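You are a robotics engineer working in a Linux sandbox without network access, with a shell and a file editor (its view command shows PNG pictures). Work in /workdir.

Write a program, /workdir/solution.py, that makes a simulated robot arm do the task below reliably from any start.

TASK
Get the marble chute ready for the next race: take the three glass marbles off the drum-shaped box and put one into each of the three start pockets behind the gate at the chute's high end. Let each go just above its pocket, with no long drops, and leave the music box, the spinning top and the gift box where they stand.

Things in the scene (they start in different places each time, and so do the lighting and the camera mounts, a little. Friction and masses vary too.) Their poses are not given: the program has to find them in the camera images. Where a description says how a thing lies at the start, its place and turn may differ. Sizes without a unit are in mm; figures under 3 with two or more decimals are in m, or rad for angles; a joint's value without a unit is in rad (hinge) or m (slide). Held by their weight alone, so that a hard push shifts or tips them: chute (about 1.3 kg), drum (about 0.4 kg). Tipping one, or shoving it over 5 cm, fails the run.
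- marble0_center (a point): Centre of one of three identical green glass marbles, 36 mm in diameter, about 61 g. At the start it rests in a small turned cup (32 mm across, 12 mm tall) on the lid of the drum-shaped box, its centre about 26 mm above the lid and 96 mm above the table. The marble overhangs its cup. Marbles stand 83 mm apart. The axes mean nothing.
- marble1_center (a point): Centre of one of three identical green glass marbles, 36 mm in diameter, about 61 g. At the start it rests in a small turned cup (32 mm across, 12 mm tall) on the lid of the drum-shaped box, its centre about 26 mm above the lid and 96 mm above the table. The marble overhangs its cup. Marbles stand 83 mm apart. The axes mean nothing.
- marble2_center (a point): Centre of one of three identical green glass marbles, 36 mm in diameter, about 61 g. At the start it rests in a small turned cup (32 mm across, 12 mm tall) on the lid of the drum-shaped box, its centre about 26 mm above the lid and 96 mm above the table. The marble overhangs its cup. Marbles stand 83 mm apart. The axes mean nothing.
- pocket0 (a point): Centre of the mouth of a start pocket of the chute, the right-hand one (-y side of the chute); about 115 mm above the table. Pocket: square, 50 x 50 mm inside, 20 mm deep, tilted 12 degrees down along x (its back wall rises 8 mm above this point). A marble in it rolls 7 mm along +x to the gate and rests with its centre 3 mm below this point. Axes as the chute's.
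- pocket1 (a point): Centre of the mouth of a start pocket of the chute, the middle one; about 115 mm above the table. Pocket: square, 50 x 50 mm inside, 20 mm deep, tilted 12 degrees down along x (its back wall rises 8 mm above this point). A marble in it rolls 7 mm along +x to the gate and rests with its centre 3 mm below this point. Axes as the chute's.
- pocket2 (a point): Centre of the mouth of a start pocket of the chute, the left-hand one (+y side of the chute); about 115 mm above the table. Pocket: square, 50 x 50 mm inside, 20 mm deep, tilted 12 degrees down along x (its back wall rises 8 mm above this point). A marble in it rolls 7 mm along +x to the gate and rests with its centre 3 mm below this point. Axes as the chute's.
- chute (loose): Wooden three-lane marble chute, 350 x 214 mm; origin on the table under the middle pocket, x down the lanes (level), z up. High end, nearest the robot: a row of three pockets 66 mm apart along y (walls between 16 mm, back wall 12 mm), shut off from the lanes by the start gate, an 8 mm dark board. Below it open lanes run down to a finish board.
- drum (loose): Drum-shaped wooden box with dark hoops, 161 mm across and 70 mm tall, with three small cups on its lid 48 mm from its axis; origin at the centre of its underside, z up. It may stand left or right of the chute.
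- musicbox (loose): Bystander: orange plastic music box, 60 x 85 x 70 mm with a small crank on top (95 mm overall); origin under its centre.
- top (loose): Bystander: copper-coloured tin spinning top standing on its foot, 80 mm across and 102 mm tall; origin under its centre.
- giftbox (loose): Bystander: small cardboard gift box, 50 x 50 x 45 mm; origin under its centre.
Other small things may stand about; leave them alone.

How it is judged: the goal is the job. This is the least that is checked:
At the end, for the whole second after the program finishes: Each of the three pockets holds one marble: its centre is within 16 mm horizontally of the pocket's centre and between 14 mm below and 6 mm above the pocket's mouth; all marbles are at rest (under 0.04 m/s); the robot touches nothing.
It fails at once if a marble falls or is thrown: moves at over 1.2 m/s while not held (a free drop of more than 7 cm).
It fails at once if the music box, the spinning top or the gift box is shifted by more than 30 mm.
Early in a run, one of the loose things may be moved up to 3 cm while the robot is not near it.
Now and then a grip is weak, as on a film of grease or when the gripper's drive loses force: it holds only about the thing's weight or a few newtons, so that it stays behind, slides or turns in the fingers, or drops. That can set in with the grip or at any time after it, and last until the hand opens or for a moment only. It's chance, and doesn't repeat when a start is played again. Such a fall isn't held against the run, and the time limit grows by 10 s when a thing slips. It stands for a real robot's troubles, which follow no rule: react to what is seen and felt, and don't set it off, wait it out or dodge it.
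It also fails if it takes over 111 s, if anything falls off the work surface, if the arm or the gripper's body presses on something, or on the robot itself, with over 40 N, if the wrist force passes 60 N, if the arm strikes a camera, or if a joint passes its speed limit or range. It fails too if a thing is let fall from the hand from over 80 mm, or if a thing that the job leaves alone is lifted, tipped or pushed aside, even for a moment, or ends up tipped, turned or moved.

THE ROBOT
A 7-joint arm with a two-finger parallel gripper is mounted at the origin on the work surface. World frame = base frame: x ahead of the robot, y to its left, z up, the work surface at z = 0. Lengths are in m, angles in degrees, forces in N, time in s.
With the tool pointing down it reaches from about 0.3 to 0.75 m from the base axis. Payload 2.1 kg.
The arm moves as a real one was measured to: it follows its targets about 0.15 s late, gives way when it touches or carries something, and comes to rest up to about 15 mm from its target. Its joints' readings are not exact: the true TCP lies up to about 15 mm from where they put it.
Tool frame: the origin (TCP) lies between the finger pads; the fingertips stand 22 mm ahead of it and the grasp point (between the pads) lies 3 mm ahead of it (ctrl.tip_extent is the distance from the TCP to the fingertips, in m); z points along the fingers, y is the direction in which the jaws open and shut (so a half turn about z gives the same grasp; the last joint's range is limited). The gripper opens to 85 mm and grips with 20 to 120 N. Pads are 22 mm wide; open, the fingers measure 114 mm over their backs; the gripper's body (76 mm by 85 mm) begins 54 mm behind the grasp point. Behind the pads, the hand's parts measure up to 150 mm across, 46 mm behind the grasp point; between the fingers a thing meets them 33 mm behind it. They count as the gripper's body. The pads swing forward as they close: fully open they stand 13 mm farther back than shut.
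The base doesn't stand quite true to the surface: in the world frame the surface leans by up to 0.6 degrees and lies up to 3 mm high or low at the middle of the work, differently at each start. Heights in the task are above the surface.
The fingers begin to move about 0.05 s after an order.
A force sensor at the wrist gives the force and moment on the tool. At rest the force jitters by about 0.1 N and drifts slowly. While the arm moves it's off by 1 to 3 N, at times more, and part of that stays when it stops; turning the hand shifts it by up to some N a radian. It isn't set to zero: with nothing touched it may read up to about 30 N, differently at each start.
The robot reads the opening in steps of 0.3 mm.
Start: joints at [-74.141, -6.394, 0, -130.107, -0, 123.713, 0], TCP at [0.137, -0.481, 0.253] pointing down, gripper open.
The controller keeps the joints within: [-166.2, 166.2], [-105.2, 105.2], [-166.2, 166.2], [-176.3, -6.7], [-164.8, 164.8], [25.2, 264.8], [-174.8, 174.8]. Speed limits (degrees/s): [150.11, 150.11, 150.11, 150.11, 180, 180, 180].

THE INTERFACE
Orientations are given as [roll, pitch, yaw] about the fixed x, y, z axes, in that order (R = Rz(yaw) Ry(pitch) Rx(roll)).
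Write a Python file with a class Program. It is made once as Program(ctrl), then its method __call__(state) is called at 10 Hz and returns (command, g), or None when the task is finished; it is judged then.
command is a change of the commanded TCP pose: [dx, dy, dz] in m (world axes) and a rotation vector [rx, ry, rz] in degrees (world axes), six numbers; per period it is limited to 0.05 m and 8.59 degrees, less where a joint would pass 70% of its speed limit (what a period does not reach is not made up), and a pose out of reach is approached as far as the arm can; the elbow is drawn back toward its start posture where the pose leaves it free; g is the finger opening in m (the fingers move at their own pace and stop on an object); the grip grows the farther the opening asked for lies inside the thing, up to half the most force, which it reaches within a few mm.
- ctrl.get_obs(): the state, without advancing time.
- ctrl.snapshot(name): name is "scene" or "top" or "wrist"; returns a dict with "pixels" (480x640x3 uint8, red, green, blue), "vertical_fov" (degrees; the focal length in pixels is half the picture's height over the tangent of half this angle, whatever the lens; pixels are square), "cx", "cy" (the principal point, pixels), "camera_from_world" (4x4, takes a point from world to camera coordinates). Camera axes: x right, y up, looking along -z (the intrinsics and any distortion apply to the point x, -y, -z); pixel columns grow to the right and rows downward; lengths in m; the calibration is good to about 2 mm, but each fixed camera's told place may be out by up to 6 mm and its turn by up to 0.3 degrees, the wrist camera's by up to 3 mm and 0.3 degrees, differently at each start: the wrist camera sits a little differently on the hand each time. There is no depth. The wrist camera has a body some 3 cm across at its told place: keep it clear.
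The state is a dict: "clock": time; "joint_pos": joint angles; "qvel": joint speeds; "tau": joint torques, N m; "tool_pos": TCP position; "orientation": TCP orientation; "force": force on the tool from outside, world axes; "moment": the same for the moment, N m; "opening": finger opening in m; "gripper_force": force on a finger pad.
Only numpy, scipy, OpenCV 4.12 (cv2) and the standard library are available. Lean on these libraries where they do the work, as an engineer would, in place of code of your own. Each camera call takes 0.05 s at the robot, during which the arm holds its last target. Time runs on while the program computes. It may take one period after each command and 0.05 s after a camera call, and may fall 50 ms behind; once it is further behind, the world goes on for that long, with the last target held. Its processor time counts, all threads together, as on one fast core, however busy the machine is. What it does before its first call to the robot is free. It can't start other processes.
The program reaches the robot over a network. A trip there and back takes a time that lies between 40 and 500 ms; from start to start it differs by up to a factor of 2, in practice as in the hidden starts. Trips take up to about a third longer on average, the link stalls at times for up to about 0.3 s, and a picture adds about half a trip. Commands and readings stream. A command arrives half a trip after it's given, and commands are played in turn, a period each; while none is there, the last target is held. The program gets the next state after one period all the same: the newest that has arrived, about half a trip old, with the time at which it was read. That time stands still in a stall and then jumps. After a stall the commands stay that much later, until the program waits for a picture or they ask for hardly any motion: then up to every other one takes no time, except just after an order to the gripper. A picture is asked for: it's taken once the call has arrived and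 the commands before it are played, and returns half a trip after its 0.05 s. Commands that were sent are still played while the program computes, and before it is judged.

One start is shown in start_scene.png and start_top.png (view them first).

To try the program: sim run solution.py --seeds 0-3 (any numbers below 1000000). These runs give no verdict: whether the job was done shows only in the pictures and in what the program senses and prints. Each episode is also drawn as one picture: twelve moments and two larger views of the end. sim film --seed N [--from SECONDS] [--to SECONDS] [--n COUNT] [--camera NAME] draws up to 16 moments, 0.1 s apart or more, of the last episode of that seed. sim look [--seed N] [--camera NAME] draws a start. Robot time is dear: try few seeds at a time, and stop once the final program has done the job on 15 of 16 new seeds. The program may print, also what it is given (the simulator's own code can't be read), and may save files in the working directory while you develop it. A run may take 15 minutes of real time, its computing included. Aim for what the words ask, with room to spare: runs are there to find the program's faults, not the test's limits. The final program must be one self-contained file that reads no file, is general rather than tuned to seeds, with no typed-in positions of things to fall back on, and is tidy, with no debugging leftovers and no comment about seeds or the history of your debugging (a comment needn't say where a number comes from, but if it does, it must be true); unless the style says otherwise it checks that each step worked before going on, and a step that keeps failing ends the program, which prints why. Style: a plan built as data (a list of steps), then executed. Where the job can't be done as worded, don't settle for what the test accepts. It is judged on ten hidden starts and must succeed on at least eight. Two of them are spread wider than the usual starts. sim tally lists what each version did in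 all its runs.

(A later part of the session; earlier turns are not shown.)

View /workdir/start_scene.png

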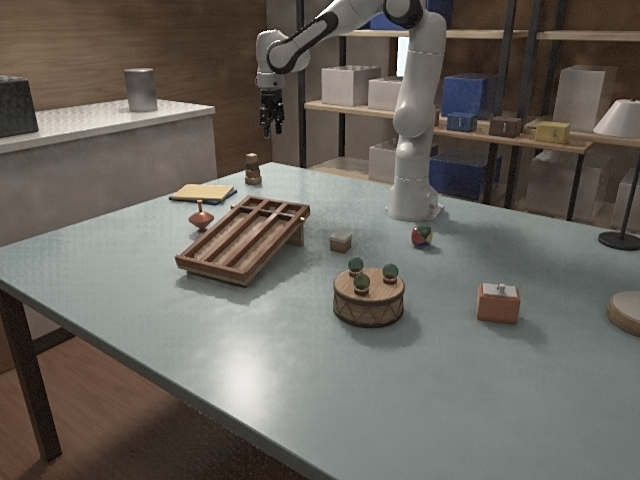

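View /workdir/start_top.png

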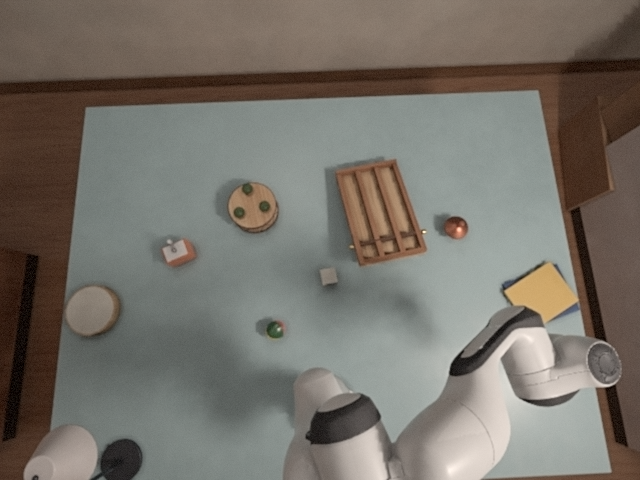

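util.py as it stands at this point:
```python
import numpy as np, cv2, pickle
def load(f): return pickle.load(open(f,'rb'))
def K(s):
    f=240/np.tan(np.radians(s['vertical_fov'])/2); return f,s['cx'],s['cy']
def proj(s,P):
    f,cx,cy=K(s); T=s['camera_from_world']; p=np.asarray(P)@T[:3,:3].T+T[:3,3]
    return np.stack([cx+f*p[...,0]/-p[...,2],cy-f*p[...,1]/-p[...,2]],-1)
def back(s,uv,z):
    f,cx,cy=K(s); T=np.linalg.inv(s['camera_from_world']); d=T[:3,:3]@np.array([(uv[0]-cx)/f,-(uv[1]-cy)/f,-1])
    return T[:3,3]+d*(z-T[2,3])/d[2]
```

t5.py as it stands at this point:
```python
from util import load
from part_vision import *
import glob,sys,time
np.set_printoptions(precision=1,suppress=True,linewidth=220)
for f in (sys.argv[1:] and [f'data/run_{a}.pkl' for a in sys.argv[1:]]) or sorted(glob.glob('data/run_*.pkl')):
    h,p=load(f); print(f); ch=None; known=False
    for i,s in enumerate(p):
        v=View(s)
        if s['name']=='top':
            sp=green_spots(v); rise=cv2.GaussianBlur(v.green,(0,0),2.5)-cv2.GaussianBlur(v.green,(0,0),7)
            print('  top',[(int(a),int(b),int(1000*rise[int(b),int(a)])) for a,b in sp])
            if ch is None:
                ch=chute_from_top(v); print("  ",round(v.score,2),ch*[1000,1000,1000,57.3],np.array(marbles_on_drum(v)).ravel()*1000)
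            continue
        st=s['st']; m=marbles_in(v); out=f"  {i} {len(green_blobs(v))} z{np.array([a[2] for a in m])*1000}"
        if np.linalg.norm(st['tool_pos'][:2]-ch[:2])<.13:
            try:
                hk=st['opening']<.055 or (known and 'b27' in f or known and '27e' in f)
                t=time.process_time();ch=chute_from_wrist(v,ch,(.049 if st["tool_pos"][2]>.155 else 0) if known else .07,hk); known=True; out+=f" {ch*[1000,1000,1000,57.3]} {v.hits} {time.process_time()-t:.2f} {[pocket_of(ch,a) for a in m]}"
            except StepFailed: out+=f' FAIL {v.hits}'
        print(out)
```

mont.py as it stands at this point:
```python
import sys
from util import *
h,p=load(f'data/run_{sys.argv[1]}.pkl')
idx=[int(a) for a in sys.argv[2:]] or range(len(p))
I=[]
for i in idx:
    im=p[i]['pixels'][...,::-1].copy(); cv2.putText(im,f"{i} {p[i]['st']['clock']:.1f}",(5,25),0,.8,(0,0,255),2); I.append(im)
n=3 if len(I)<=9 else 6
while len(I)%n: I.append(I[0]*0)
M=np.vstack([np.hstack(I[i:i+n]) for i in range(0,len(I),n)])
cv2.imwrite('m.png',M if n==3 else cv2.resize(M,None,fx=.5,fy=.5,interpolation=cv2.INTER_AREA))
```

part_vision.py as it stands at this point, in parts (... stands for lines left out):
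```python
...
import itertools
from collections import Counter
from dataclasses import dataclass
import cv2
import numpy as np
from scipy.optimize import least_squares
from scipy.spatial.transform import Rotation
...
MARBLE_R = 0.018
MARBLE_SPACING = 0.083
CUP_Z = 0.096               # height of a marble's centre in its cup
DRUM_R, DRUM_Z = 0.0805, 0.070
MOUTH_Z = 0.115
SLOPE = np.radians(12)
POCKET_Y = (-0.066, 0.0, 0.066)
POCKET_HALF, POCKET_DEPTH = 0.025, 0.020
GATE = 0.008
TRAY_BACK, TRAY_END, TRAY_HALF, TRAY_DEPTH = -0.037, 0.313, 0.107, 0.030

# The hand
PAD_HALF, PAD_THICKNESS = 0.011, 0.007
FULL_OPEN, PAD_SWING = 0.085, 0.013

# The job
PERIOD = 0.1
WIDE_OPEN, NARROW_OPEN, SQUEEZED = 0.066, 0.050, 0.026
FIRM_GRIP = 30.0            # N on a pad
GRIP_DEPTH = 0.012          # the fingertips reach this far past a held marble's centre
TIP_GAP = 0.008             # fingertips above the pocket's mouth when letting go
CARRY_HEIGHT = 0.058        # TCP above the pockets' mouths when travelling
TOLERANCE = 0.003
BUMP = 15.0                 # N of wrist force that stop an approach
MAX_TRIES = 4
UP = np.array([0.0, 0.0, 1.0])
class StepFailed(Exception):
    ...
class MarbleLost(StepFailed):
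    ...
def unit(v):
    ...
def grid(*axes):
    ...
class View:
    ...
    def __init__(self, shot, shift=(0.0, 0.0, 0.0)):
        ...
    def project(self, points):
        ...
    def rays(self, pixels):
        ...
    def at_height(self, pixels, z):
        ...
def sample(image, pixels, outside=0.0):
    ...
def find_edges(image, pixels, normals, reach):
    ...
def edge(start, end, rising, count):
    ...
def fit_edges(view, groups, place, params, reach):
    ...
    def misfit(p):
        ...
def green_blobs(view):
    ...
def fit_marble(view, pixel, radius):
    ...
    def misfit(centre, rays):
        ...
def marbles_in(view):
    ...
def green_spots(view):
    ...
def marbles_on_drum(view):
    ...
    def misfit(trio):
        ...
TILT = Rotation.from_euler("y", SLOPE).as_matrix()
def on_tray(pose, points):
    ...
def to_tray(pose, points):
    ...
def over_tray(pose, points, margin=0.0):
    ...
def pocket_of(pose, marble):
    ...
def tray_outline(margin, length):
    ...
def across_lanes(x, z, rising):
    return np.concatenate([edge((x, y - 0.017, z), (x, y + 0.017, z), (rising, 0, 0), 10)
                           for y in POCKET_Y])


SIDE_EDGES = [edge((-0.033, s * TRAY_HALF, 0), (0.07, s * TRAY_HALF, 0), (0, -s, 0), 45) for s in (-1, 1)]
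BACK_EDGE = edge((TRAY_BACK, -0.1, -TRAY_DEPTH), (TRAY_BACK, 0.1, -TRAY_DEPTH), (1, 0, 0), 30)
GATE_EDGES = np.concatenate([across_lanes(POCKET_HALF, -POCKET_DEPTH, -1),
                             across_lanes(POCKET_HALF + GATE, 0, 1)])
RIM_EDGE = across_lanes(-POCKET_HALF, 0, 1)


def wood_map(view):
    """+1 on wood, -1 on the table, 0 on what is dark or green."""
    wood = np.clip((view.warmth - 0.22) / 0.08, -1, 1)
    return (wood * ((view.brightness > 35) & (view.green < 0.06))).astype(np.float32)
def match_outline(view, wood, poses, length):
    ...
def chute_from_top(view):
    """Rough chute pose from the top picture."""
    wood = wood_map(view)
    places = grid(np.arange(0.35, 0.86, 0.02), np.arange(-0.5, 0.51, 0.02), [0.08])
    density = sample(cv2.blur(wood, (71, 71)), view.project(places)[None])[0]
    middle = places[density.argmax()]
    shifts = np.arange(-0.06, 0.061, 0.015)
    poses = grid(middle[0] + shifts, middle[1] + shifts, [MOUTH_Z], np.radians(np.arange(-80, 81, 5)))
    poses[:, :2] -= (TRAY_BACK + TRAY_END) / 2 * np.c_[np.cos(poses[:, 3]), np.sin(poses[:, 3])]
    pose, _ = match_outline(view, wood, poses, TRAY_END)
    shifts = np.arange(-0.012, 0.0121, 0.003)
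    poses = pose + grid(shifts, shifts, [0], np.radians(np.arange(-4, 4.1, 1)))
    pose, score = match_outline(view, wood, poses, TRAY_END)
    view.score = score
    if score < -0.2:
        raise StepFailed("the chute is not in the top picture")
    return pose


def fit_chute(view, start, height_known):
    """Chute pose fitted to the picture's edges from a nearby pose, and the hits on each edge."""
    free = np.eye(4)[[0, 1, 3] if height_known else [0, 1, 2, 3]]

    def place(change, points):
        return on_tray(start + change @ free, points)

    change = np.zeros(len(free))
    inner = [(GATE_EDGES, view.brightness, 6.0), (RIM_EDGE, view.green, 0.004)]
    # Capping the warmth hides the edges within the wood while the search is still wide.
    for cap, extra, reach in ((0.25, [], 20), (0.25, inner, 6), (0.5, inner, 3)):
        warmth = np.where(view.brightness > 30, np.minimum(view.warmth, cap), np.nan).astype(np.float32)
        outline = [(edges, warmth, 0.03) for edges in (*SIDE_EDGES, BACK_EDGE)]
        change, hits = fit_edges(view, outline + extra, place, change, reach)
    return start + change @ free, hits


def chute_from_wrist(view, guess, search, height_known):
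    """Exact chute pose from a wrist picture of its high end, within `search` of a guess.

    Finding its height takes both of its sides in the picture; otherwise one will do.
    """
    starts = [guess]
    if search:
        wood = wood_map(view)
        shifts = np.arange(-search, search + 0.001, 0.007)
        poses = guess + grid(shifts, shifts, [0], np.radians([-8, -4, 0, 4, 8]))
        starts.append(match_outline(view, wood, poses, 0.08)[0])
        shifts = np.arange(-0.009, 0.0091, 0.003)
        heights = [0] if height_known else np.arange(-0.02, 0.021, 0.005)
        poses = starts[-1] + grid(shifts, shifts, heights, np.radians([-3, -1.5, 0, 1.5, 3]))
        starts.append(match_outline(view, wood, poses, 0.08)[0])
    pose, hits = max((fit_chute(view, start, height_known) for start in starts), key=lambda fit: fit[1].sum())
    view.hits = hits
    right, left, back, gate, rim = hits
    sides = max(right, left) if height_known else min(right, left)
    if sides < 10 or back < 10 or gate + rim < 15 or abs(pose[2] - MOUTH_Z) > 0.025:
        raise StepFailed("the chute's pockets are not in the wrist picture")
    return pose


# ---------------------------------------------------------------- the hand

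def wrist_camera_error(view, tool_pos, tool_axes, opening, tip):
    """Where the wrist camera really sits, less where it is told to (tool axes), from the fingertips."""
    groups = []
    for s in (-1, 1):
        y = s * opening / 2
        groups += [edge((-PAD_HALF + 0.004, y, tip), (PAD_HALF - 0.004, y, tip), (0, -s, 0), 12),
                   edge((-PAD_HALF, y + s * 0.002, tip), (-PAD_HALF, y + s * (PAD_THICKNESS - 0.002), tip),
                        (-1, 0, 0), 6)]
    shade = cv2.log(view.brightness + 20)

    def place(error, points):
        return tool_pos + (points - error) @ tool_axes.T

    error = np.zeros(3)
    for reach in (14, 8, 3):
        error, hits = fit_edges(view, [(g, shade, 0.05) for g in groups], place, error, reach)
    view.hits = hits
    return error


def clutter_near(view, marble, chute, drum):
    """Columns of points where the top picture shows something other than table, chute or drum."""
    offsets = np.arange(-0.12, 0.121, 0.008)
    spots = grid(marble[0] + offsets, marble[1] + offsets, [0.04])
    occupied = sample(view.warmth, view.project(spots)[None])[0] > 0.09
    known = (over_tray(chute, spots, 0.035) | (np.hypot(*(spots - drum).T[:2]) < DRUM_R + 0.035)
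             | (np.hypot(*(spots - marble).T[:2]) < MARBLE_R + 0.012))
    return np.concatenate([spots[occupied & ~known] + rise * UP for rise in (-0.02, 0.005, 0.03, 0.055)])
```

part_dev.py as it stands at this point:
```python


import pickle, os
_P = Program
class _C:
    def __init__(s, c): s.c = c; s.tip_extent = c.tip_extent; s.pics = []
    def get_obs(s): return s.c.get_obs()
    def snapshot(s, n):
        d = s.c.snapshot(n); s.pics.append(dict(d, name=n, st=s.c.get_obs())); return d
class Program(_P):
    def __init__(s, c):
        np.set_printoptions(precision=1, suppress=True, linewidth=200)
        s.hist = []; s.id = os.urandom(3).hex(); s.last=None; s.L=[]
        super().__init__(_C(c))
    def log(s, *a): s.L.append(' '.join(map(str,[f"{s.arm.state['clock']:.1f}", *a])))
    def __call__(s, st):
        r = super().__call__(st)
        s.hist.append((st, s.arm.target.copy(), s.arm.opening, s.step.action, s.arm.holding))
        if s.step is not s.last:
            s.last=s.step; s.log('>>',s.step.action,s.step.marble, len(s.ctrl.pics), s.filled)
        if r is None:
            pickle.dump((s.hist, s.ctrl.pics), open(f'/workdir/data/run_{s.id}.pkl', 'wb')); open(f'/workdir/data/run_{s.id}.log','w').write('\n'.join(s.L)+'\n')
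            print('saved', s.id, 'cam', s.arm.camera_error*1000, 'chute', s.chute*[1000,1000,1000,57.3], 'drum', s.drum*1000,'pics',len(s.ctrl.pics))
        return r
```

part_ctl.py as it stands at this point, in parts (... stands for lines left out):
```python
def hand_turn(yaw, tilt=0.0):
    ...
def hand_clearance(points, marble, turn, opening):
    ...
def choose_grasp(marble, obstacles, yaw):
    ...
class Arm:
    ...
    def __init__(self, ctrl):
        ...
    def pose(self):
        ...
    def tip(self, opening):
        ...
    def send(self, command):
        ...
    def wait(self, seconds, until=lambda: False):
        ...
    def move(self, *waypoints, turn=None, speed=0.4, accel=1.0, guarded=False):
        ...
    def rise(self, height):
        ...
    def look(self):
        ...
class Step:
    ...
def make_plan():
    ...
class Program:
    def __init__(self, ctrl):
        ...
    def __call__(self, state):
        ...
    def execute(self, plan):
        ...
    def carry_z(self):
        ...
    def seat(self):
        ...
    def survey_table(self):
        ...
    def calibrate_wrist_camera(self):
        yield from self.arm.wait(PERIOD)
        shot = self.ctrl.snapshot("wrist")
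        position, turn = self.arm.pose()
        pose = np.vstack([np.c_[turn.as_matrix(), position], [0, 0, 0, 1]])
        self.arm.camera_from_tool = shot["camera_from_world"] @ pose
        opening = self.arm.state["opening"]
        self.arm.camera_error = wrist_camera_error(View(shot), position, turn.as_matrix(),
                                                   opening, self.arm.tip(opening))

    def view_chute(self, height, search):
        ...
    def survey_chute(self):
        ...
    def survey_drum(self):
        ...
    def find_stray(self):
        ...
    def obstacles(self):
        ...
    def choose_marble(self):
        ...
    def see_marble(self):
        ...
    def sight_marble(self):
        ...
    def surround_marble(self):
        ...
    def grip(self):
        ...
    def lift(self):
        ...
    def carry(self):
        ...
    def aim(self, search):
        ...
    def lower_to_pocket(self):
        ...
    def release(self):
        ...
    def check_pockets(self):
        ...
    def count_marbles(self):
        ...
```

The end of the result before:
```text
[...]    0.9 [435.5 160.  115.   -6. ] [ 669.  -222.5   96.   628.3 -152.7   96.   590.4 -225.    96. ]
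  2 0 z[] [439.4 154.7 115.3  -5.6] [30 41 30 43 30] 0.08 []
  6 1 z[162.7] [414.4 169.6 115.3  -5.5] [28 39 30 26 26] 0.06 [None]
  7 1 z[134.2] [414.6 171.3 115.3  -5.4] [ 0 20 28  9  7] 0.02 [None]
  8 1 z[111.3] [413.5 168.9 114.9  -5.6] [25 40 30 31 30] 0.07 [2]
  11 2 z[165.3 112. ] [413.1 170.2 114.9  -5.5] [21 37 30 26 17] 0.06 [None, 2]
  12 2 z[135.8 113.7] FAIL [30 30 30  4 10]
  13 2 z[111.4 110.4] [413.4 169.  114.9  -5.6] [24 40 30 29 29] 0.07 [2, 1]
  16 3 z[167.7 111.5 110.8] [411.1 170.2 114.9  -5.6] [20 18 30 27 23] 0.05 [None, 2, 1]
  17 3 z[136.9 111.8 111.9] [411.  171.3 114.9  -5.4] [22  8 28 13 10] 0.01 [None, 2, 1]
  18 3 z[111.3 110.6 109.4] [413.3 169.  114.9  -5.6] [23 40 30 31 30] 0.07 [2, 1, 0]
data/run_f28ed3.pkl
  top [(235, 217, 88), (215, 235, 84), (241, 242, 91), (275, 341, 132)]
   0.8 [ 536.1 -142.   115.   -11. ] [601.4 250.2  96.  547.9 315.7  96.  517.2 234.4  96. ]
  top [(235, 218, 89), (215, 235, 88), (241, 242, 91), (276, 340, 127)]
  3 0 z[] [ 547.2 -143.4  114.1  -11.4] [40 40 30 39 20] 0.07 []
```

```bash
cd /workdir; cat > t6.py <<'E'
from util import load
from part_vision import *
h,p=load('data/run_4a3749.pkl');o=[]
for i in (2,10,12,15):
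    s=p[i];v=View(s);pose,hits=fit_chute(v,np.array([.4629,.2765,.1161,.045]),i>2);print(pose,hits)
    im=cv2.resize(s['pixels'][...,::-1],None,fx=3,fy=3,interpolation=cv2.INTER_CUBIC)
    for q in v.project(on_tray(pose,np.concatenate([*SIDE_EDGES,BACK_EDGE,GATE_EDGES,RIM_EDGE])[:,0])): cv2.circle(im,tuple((q*3+1).astype(int)),2,(0,255,0),-1)
    o.append(im[480:1050])
cv2.imwrite('m.png',np.vstack(o[:3]))
E
python t6.py
```

View /workdir/m.png

```text
[0.46293407 0.275553   0.11608918 0.03995837] [39 33 20 28 18]
[0.46239869 0.27829766 0.1161     0.05328749] [ 0 23 17  7  7]
[0.45961843 0.27859089 0.1161     0.04789931] [21  0 24 25  7]
[0.46289421 0.27919625 0.1161     0.06262018] [ 0 20 23 11  4]
```

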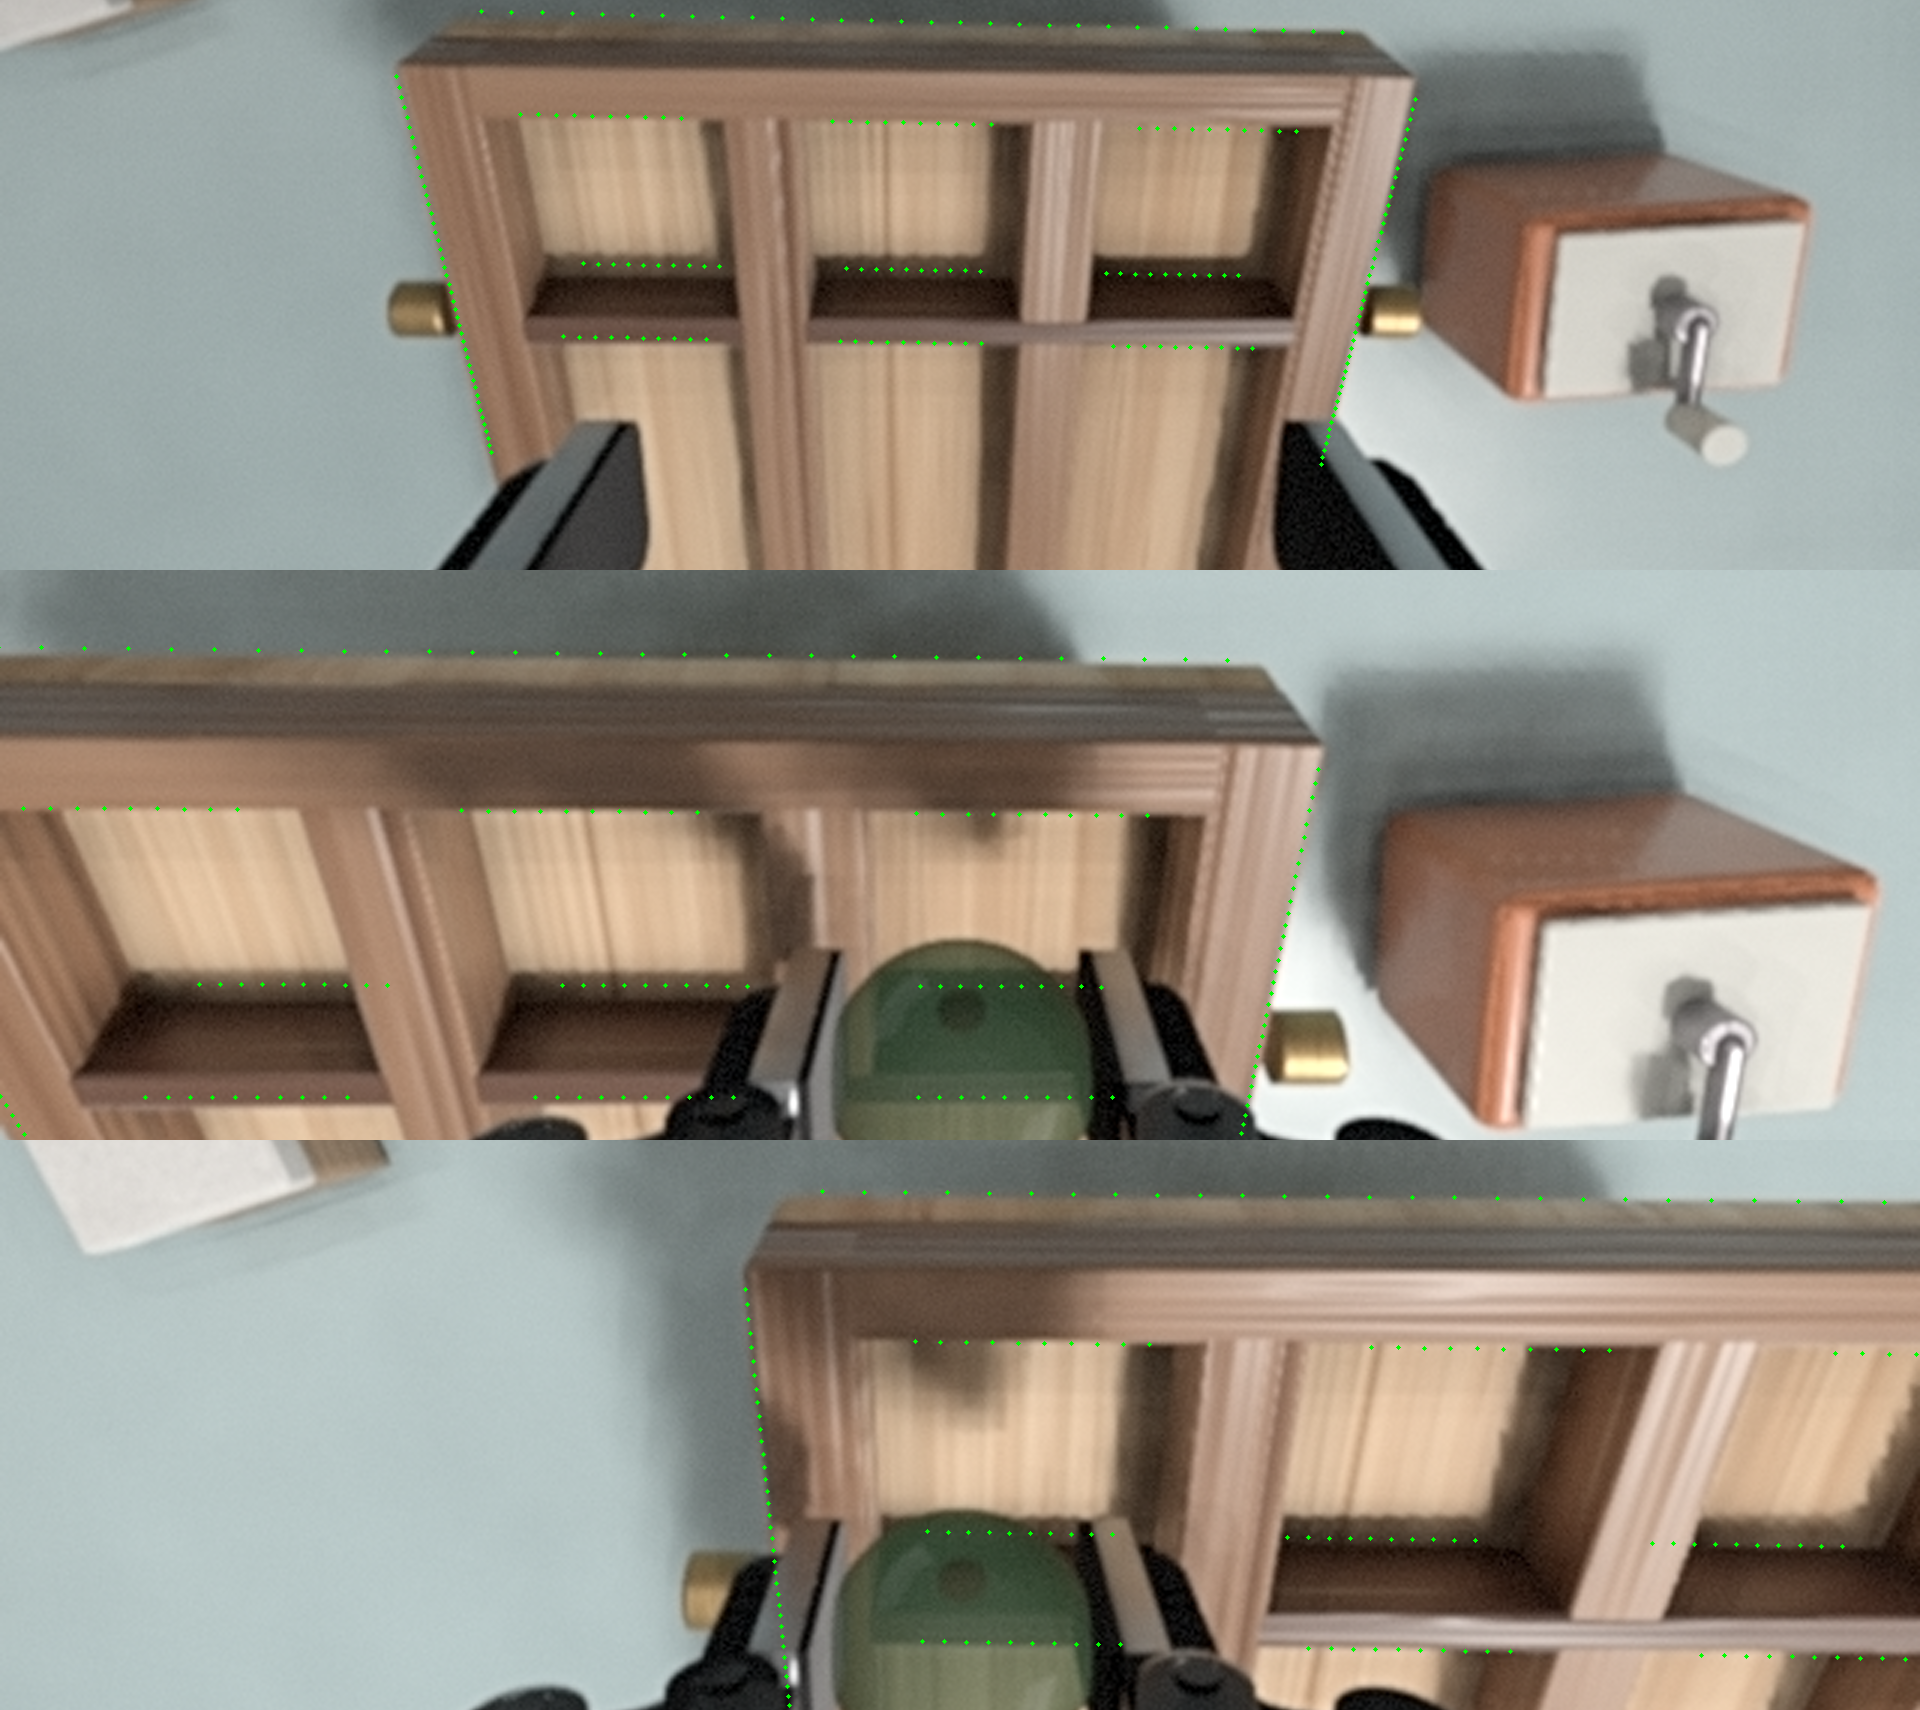

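```bash
cd /workdir; python - <<'E'
s=open('part_vision.py').read()
s=s.replace("RIM_EDGE = across_lanes(-POCKET_HALF, 0, 1)","RIM_EDGES = np.concatenate([across_lanes(-POCKET_HALF, 0, s) for s in (-1, 1)])     # floor lit or in shade")
s=s.replace("(RIM_EDGE, view.green, 0.004)","(RIM_EDGES, view.brightness, 5.0)")
s=s.replace('''    sides = max(right, left) if height_known else min(right, left)
    if sides < 10 or back < 10 or gate + rim < 15 or abs(pose[2] - MOUTH_Z) > 0.025:
''','''    sides, inner = (max(right, left), 10) if height_known else (min(right, left), 25)
    if sides < 10 or back < 6 or gate + rim < inner or abs(pose[2] - MOUTH_Z) > 0.025:
''').replace("score < -0.2","score < 0.1")
open('part_vision.py','w').write(s)
E
python t5.py | grep -v "z\[[0-9. -]*\]$" | grep -E "FAIL|run_" ; python t5.py 4a3749 e8261e| grep -v "z\[[0-9. -]*\]$"
sed -i "s/'chute', s.chute\*\[1000,1000,1000,57.3\], 'drum', s.drum\*1000/'chute', s.chute is not None and s.chute*[1000,1000,1000,57.3], 'drum', s.drum is not None and s.drum*1000/" part_dev.py
cat part_vision.py part_ctl.py part_dev.py > dev.py; sim run dev.py --seeds 2,3,6,8,9,10,11,12
```

```text
data/run_27e864.pkl
data/run_4a3749.pkl
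  18 1 z[125.2] FAIL [1 0 0 6 0]
data/run_b27cc9.pkl
data/run_ccd68a.pkl
data/run_d37414.pkl
data/run_e51b06.pkl
data/run_e8261e.pkl
data/run_f28ed3.pkl
data/run_4a3749.pkl
  top [(379, 229, 96), (395, 249, 102), (369, 253, 104), (268, 325, 147)]
   0.83 [434.5 282.  115.    3. ] [ 525.2 -174.3   96.   465.5 -227.9   96.   445.6 -147.8   96. ]
  2 0 z[] [463.2 275.6 116.1   2.5] [40 33 24 30 19] 0.08 []
  10 1 z[144.8] [462.3 278.3 116.1   3.3] [ 0 22 19  5 29] 0.02 [None]
  11 1 z[132.1] [462.4 278.9 116.1   3.6] [ 0 14 25  8 24] 0.02 [None]
  12 1 z[144.5] [459.5 278.6 116.1   2.7] [21  0 22 23 15] 0.02 [None]
  13 1 z[130.9] [459.  279.7 116.1   2.7] [17  0 22 19 12] 0.02 [None]
  14 1 z[144.7] [463.1 278.8 116.1   3.5] [ 0 26 24 19 15] 0.02 [None]
  15 1 z[131.4] [462.7 279.2 116.1   3.6] [ 0 19 23 12 13] 0.02 [None]
  16 1 z[125.2] [463.  280.3 116.1   3.5] [ 0 20 22 10 13] 0.02 [2]
  17 1 z[125.1] [463.9 284.  116.1   2.8] [ 0 19 22  9 10] 0.02 [2]
  18 1 z[125.2] FAIL [1 0 0 6 0]
data/run_e8261e.pkl
  top [(379, 179, 101), (359, 193, 111), (383, 202, 101), (278, 339, 148)]
   0.9 [435.5 160.  115.   -6. ] [ 669.  -222.5   96.   628.3 -152.7   96.   590.4 -225.    96. ]
  2 0 z[] [439.2 154.7 115.4  -5.5] [31 40 30 31 28] 0.09 []
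  6 1 z[162.7] [414.4 169.6 115.4  -5.5] [28 39 30 26  5] 0.06 [None]
  7 1 z[134.2] [414.6 171.2 115.4  -5.4] [ 0 20 28 10 16] 0.02 [None]
  8 1 z[111.3] [413.4 168.9 114.9  -5.6] [24 40 30 28 30] 0.08 [2]
  11 2 z[165.3 112. ] [413.1 170.2 114.9  -5.4] [21 37 30 26 16] 0.06 [None, 2]
  12 2 z[135.8 113.7] [412.9 171.3 114.9  -5.4] [30 30 30  4 20] 0.02 [None, 2]
  13 2 z[111.4 110.4] [413.2 169.  115.   -5.6] [24 40 30 27 30] 0.08 [2, 1]
  16 3 z[167.7 111.5 110.8] [411.1 170.2 115.   -5.5] [20 18 30 28 22] 0.05 [None, 2, 1]
  17 3 z[136.9 111.8 111.9] [410.9 171.3 115.   -5.4] [22  8 28 13 22] 0.01 [None, 2, 1]
  18 3 z[111.3 110.6 109.4] [413.2 169.  115.   -5.5] [23 39 30 29 25] 0.08 [2, 1, 0]
seed 2: ran (58.72 s)
  peaks (forces smoothed over 0.04 s; joint_speed as a share of its limit): {'wrist_N': 2.41, 'joint_speed': 0.26}
  printed:
    57.1 s: each pocket holds a marble
    saved 8d501b cam [-3.6  0.7  0.8] chute [ 543.6 -142.2  114.   -11.3] drum [555.  254.3  98. ] pics 23
seed 3: ran (59.64 s, 0.05 s of it while the program computed)
  peaks (forces smoothed over 0.04 s; joint_speed as a share of its limit): {'wrist_N': 3.45, 'joint_speed': 0.32}
  printed:
    58.0 s: each pocket holds a marble
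    saved 7d56cd cam [-1.   0.3  2.4] chute [461.3 275.9 113.6   2.6] drum [ 475.9 -193.2   95. ] pics 22
seed 6: ran (59.76 s)
  peaks (forces smoothed over 0.04 s; joint_speed as a share of its limit): {'wrist_N': 2.58, 'joint_speed': 0.25}
  printed:
    58.2 s: each pocket holds a marble
    saved 7da0dd cam [-1.5  0.9  3.1] chute [ 545.1 -153.4  116.8   -3. ] drum [534.8 318.1  97.8] pics 24
seed 8: ran (62.6 s, 0.11 s of it while the program computed)
  peaks (forces smoothed over 0.04 s; joint_speed as a share of its limit): {'wrist_N': 3.8, 'joint_speed': 0.32}
  printed:
    60.9 s: each pocket holds a marble
    saved d6bd17 cam [-2.2 -0.9  1.8] chute [458.8 -68.2 114.4   8.9] drum [566.5 250.9  95.6] pics 24
seed 9: ran (63.65 s)
  peaks (forces smoothed over 0.04 s; joint_speed as a share of its limit): {'wrist_N': 1.84, 'joint_speed': 0.33}
  printed:
    62.0 s: each pocket holds a marble
    saved 1b8bd0 cam [-1.5  1.3  1.5] chute [517.9 230.3 113.6   8.6] drum [ 500.1 -135.2   95.2] pics 23
seed 10: ran (58.58 s, 0.06 s of it while the program computed)
  peaks (forces smoothed over 0.04 s; joint_speed as a share of its limit): {'wrist_N': 1.77, 'joint_speed': 0.42}
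  printed:
    57.0 s: each pocket holds a marble
    saved 6d4182 cam [-3.  -1.8 -0.1] chute [ 641.2 -196.   115.9   -9.6] drum [454.  112.5  98.3] pics 23
seed 11: ran (63.59 s, 0.05 s of it while the program computed)
  peaks (forces smoothed over 0.04 s; joint_speed as a share of its limit): {'wrist_N': 3.01, 'joint_speed': 0.33}
  printed:
    61.9 s: each pocket holds a marble
    saved 45cdfa cam [-3.6  1.   0.4] chute [ 569.6 -241.5  113.8  -12.9] drum [551.  181.3  92.9] pics 22
seed 12: ran (62.38 s, 0.11 s of it while the program computed)
  peaks (forces smoothed over 0.04 s; joint_speed as a share of its limit): {'wrist_N': 4.5, 'joint_speed': 0.38}
  printed:
    47.7 s: lift failed: the marble slipped out of the fingers
    60.8 s: each pocket holds a marble
    saved 7c7d14 cam [-0.4 -0.   2.9] chute [417.6 290.5 114.   -8.6] drum [ 450.7 -161.7   97.2] pics 23
seed 2 drawn, picture: /workdir/pics/film_19_2.png
seed 3 drawn, picture: /workdir/pics/film_19_3.png
seed 6 drawn, picture: /workdir/pics/film_19_6.png
seed 8 drawn, picture: /workdir/pics/film_19_8.png
seed 9 drawn, picture: /workdir/pics/film_19_9.png
seed 10 drawn, picture: /workdir/pics/film_19_10.png
seed 11 drawn, picture: /workdir/pics/film_19_11.png
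seed 12 drawn, picture: /workdir/pics/film_19_12.png
8 run
```

```bash
cd /workdir; python - <<'E'
s=open('part_vision.py').read()
a=s.index('def wrist_camera_error'); b=s.index('def clutter_near')
s=s[:a]+'''def wrist_camera_error(view, position, turn, opening, tip):
    """Where the wrist camera really sits, less where it is told to (tool axes), from the fingertips."""
    x, z = PAD_CORNER[0], tip + PAD_CORNER[1]
    shade = cv2.log(view.brightness + 20)
    groups = []
    for side in (-1, 1):
        y = side * opening / 2
        groups += [(edge((x + 0.004, y, z), (x + 0.018, y, z), (0, -side, 0), 12), shade, 0.05),
                   (edge((x, y + side * 0.002, z), (x, y + side * 0.005, z), (-1, 0, 0), 6), shade, 0.05)]

    def place(error, points):
        return position + turn.apply(points - error)

    error = np.zeros(3)
    for reach in (14, 8, 3):
        error, hits = fit_edges(view, groups, place, error, reach)
    if min(hits[::2]) < 6 or sum(hits[1::2]) < 4 or np.abs(error).max() > 0.006:
        raise StepFailed("the fingertips are not where they belong in the wrist picture")
    return error


'''+s[b:]
s=s.replace("PAD_HALF, PAD_THICKNESS = 0.011, 0.007\n","PAD_CORNER = (-0.0092, -0.0014)     # where a pad's near corner is seen: tool x, and z from the tip\n")
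open('part_vision.py','w').write(s)
s=open('part_ctl.py').read()
s=s.replace('''wrist_camera_error(View(shot), position, turn.as_matrix(),
                                                   opening, self.arm.tip(opening))''','''wrist_camera_error(View(shot), position, turn, opening, self.arm.tip(opening))''')
open('part_ctl.py','w').write(s)
E
cat > part_drop.py <<'E'

_Q = Program
class Program(_Q):
    dropped=False
    def __call__(s, st):
        r=super().__call__(st)
        if r is not None and s.step.action=='carry' and s.step.marble==DROP_N and not s.dropped:
            if not hasattr(s,'p0'): s.p0=s.arm.target.copy(); s.k=0
            goal=on_tray(s.chute,[0,POCKET_Y[s.pocket],0])
            f=1-np.linalg.norm((goal-s.arm.target)[:2])/np.linalg.norm((goal-s.p0)[:2])
            if f>DROP_F:
                s.k+=1
                if s.k==1: print('DROP at',st['clock'],s.arm.target*1000)
                if s.k>=3: s.dropped=True
                return r[0],0.042
        return r
E
mk(){ (cat part_vision.py part_ctl.py part_dev.py; echo "DROP_N=$1; DROP_F=$2"; cat part_drop.py) > drop_$3.py; }
mk 3 0.04 a; mk 3 0.4 b
sim run drop_a.py --seeds 9;  sim run drop_b.py --seeds 2
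```

```text
seed 9: ran (82.48 s)
  peaks (forces smoothed over 0.04 s; joint_speed as a share of its limit): {'wrist_N': 2.9, 'joint_speed': 0.34}
  printed:
    DROP at 53.575 [ 498.7 -154.8  173.2]
    54.5 s: carry failed: the marble slipped out of the fingers
    57.0 s: count_marbles failed: only 2 of the pockets hold a marble
    80.8 s: each pocket holds a marble
    saved e89c01 cam [0.3 1.3 0.1] chute [519.7 230.3 115.6   8.5] drum [ 501.8 -135.    96.6] pics 29
seed 9 drawn, picture: /workdir/pics/film_20_9.png
1 run
seed 2: ran (64.33 s)
  peaks (forces smoothed over 0.04 s; joint_speed as a share of its limit): {'wrist_N': 3.86, 'joint_speed': 0.3}
  printed:
    DROP at 49.1917 [552.9 128.6 173.4]
    50.2 s: carry failed: the marble slipped out of the fingers
    52.1 s: count_marbles failed: only 2 of the pockets hold a marble
    58.6 s: sight_marble failed: the marble lies where the hand cannot get at it
    60.1 s: sight_marble failed: the marble lies where the hand cannot get at it
    61.5 s: sight_marble failed: the marble lies where the hand cannot get at it
    62.7 s: sight_marble failed: the marble lies where the hand cannot get at it
    Giving up: sight_marble keeps failing. Pockets filled: [0, 1]
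    saved fea789 cam [-1.9  0.7 -0.7] chute [ 545.2 -142.5  115.5  -11.3] drum [556.8 254.   99.6] pics 25
seed 2 drawn, picture: /workdir/pics/film_21_2.png
1 run
```

```bash
cd /workdir; sim film --seed 9 --from 53.5 --to 59.5 --n 16 --camera scene; sim film --seed 2 --from 49.3 --to 56.8 --n 16 --camera scene; tail -22 data/run_e89c01.log; python mont.py e89c01 19 20 21 22 23 24 25 26 28; cp m.png m2.png; python mont.py fea789 19 20 21; ls -t pics | head -3
```

View /workdir/m2.png

View /workdir/m.png

```text
picture: /workdir/pics/part_0_9.png
picture: /workdir/pics/part_1_2.png
47.6 >> surround_marble 3 18 {1, 2}
50.0 grasp err [3.1 2.8 2.1]
51.6 grasp err [ 0.7 -1.1  1.7]
51.6 >> grip 3 20 {1, 2}
52.3 >> lift 3 20 {1, 2}
53.4 >> carry 3 20 {1, 2}
54.5 >> check_pockets 3 20 {1, 2}
57.0 >> choose_marble 3 21 {1, 2}
59.5 >> sight_marble 3 22 {1, 2}
64.3 >> surround_marble 3 23 {1, 2}
66.7 grasp err [ -6.2 -12.8   2.1]
68.5 grasp err [-2.7  2.1  2.1]
68.5 >> grip 3 25 {1, 2}
69.3 >> lift 3 25 {1, 2}
70.5 >> carry 3 25 {1, 2}
72.3 >> lower_to_pocket 3 25 {1, 2}
73.6 aim [42  2 27 33 26] held [-0.7 -0.1  6. ] err [ -9.8 -13.3 -27.7]
76.1 aim [19  0 27  5 17] held [-1.1 -0.1  5.5] err [ 2.7  3.3 -0.9]
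77.6 aim [20  0 28  8 19] held [-1.1 -0.   5.6] err [ 2.3  1.7 -1. ]
77.6 >> release 3 28 {1, 2}
78.2 >> check_pockets 3 28 {1, 2}
80.8 >> count_marbles 3 29 {0, 1, 2}
part_1_2.png
part_0_9.png
film_21_2.png
```

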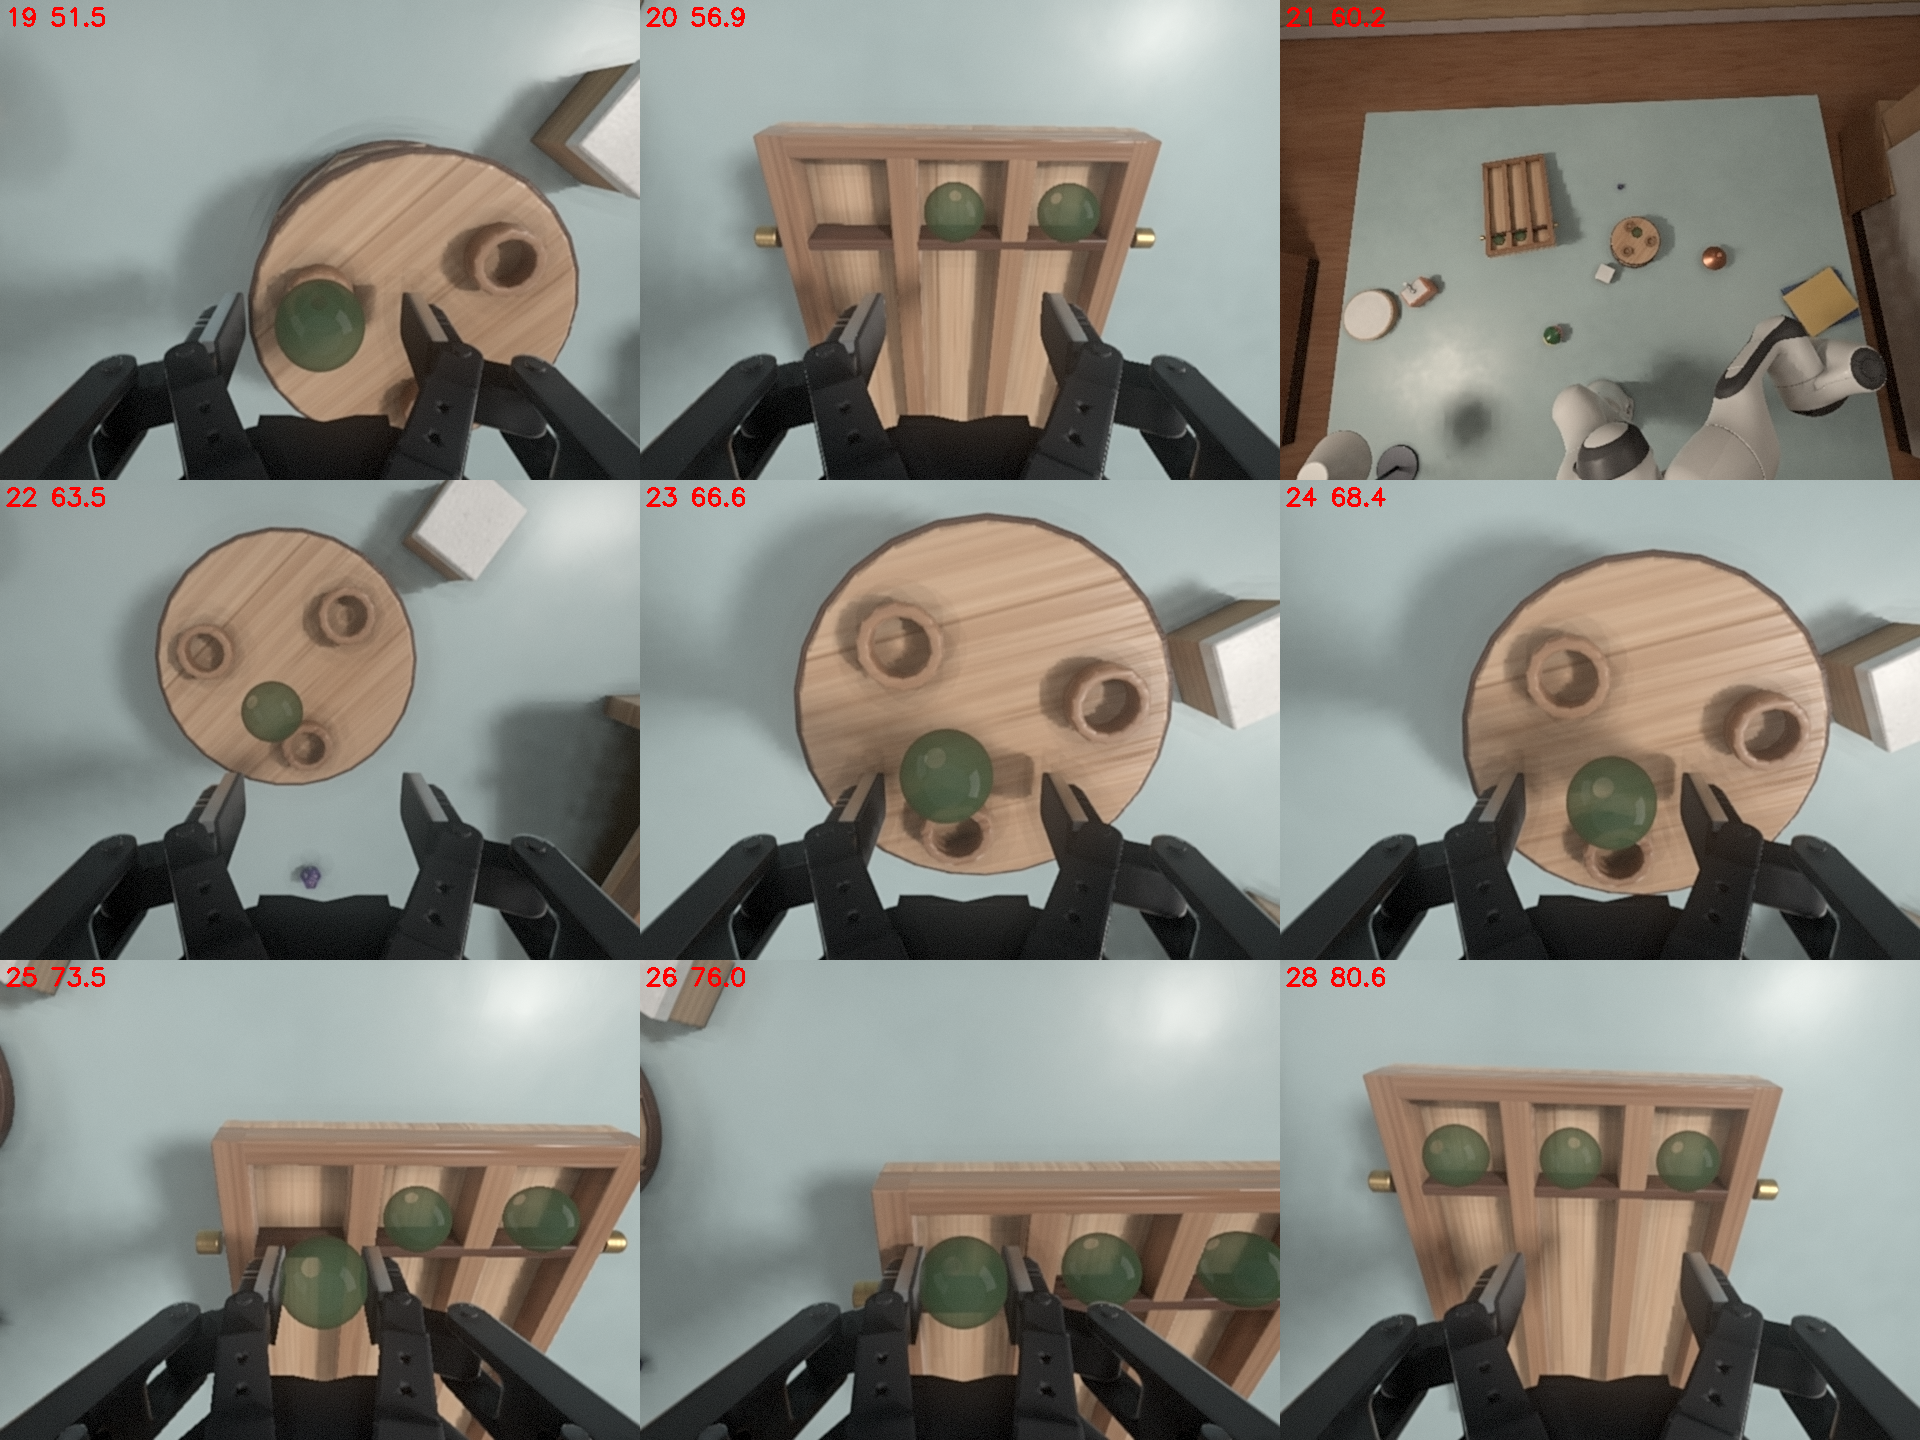

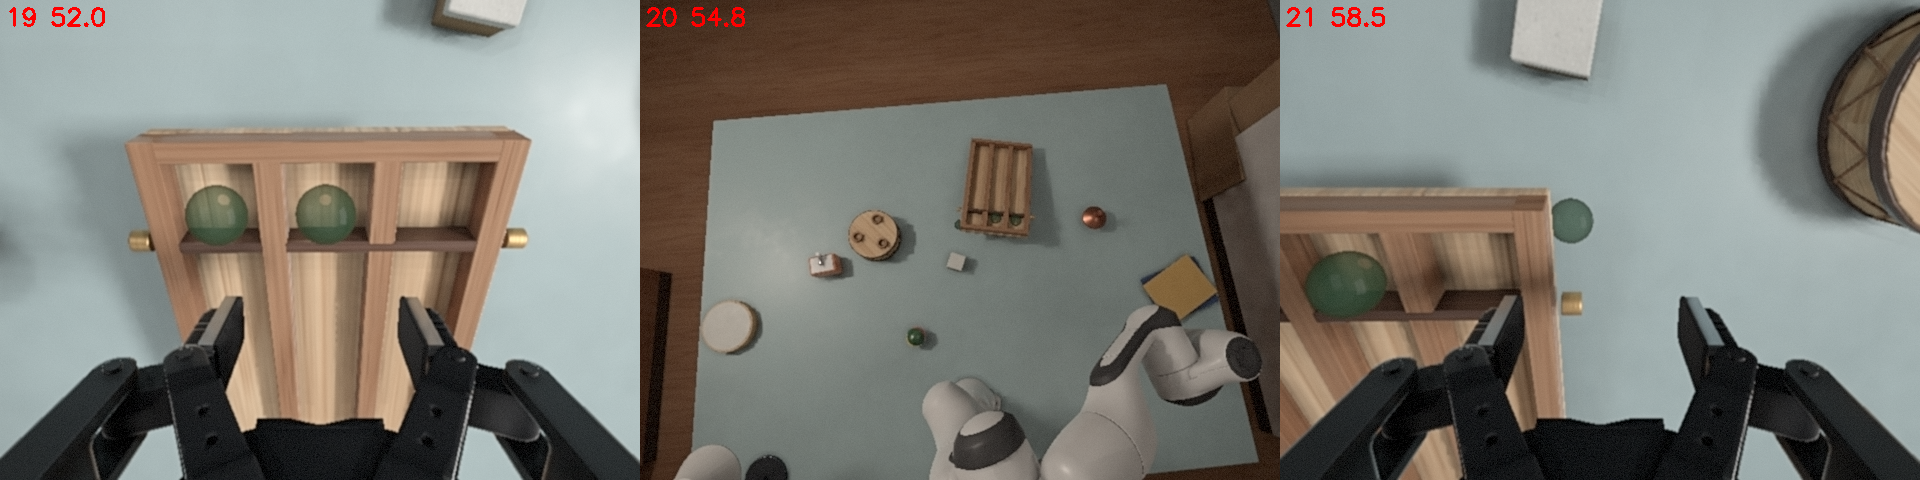

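View /workdir/pics/part_1_2.png

```bash
cd /workdir; cat > t7.py <<'E'
from util import *
import part_vision as V
h,p=load('data/run_fea789.pkl')
for i in range(21,25):
    v=V.View(p[i]); print([ (m*1000).round(1) for m in V.marbles_in(v)], [(V.to_tray(np.array([.5452,-.1425,.1155,-.197]),m)*1000).round() for m in V.marbles_in(v)])
h,p=load('data/run_e89c01.pkl')
for i in range(22,25):
    v=V.View(p[i]); print([ (m*1000).round(1) for m in V.marbles_in(v)])
for st,t,o,a,_ in h:
    if 60<st['clock']<70: print(round(st['clock'],1),a,((st['tool_pos']-t)*1000).round(1),st['orientation'].round(1))
E
python t7.py | awk 'NR<8||NR%4==0'
```

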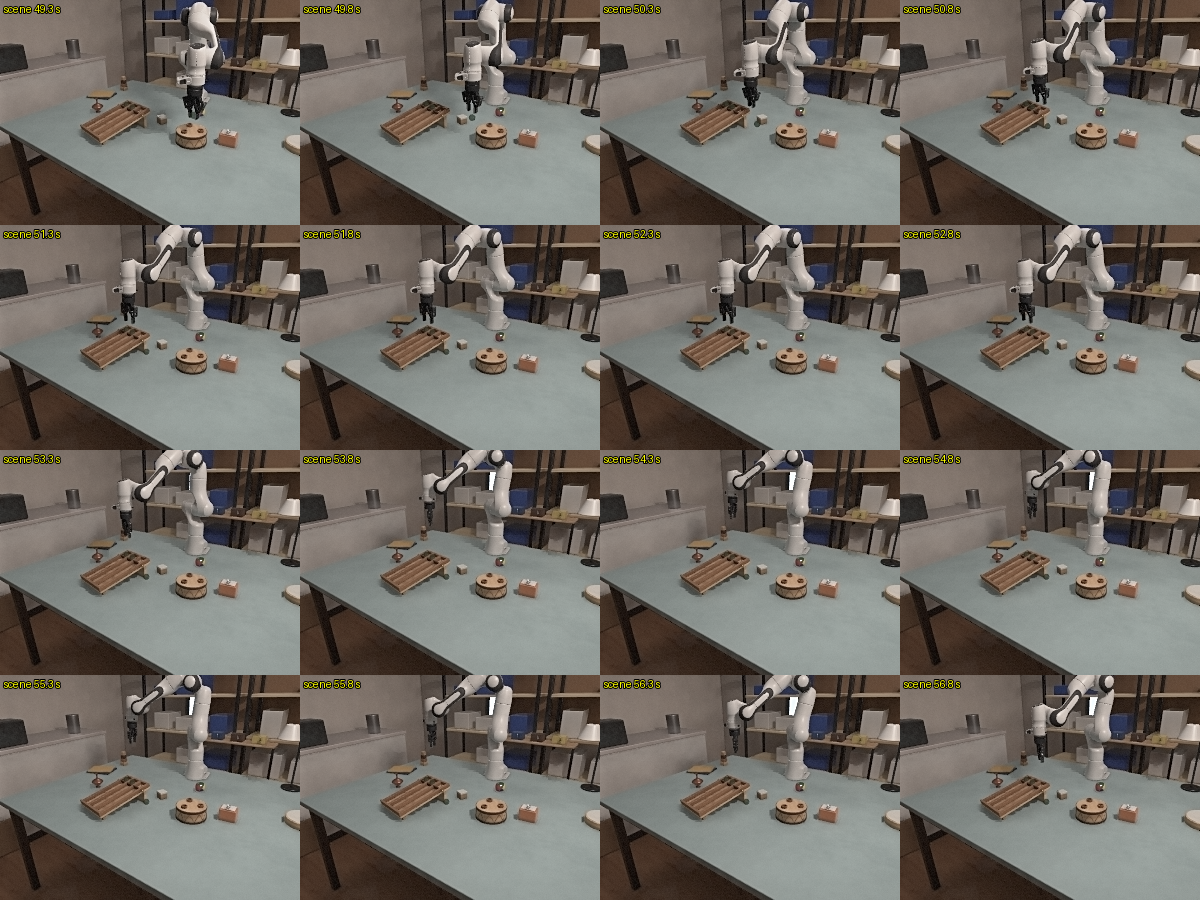

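```text
[array([ 557.5, -143.6,  113.1]), array([572.6, -29.8,  17. ])] [array([13.,  1.,  0.]), array([ 25., 116., -95.])]
[array([ 557.2, -143.8,  112.4]), array([572.2, -29.7,  16. ])] [array([12.,  1., -1.]), array([ 25., 116., -96.])]
[array([ 557.1, -143.6,  112.6]), array([572.2, -29.6,  16.2])] [array([12.,  1., -0.]), array([ 25., 116., -96.])]
[array([ 557.2, -143.8,  112.5]), array([572.2, -29.6,  16.1])] [array([12.,  1., -0.]), array([ 25., 116., -96.])]
[array([ 522.7, -138.9,   89.1])]
[array([ 522.1, -136.4,   89.7])]
[array([ 521.8, -136.1,   89.5])]
60.3 sight_marble [-2.5  1.  -1. ] [179.3  -1.3 -74.5]
60.7 sight_marble [-70.5 -60.5  12.5] [179.3  -1.3 -74.6]
61.1 sight_marble [-156.3 -144.4   31.1] [179.   -0.7 -71.6]
61.5 sight_marble [-199.4 -181.5   37.9] [178.8   1.4 -59.2]
62.0 sight_marble [-152.1 -127.    34.1] [179.3   0.8 -32.2]
62.3 sight_marble [-84.1 -58.2  19.7] [ 1.792e+02 -1.000e-01 -1.180e+01]
62.6 sight_marble [-20.   -1.4   5.3] [ 1.799e+02 -1.000e-01  1.800e+00]
63.8 sight_marble [ 7.9 21.3 -1.9] [-179.6   -0.3    7.5]
64.2 sight_marble [10.8 30.4 -2. ] [-179.6   -0.3    7.8]
64.6 surround_marble [ 8.9 21.6 20.8] [-179.8   -0.3   22.6]
65.0 surround_marble [ 7.3 15.  59.9] [-179.9   -0.3   36.9]
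65.4 surround_marble [ 4.4 15.7 45.6] [-178.8    0.2   37.6]
65.8 surround_marble [ 5.2 16.1  6.3] [-1.786e+02  1.000e-01  3.750e+01]
66.9 surround_marble [10.2 23.8 -2.9] [-1.788e+02  1.000e-01  3.750e+01]
67.3 surround_marble [12.3 27.9 -3.7] [-1.788e+02  1.000e-01  3.750e+01]
67.7 surround_marble [ 8.9 14.7 -3.9] [-179.     0.4   37.7]
68.8 grip [ 8.7 13.9 -3.9] [-179.     0.4   37.7]
69.2 grip [ 8.7 13.9 -3.9] [-179.     0.4   37.7]
69.6 lift [  8.8  13.8 -48.4] [-179.1    0.4   37.8]
70.0 lift [  8.9  13.6 -77.2] [-179.1    0.4   37.8]
```

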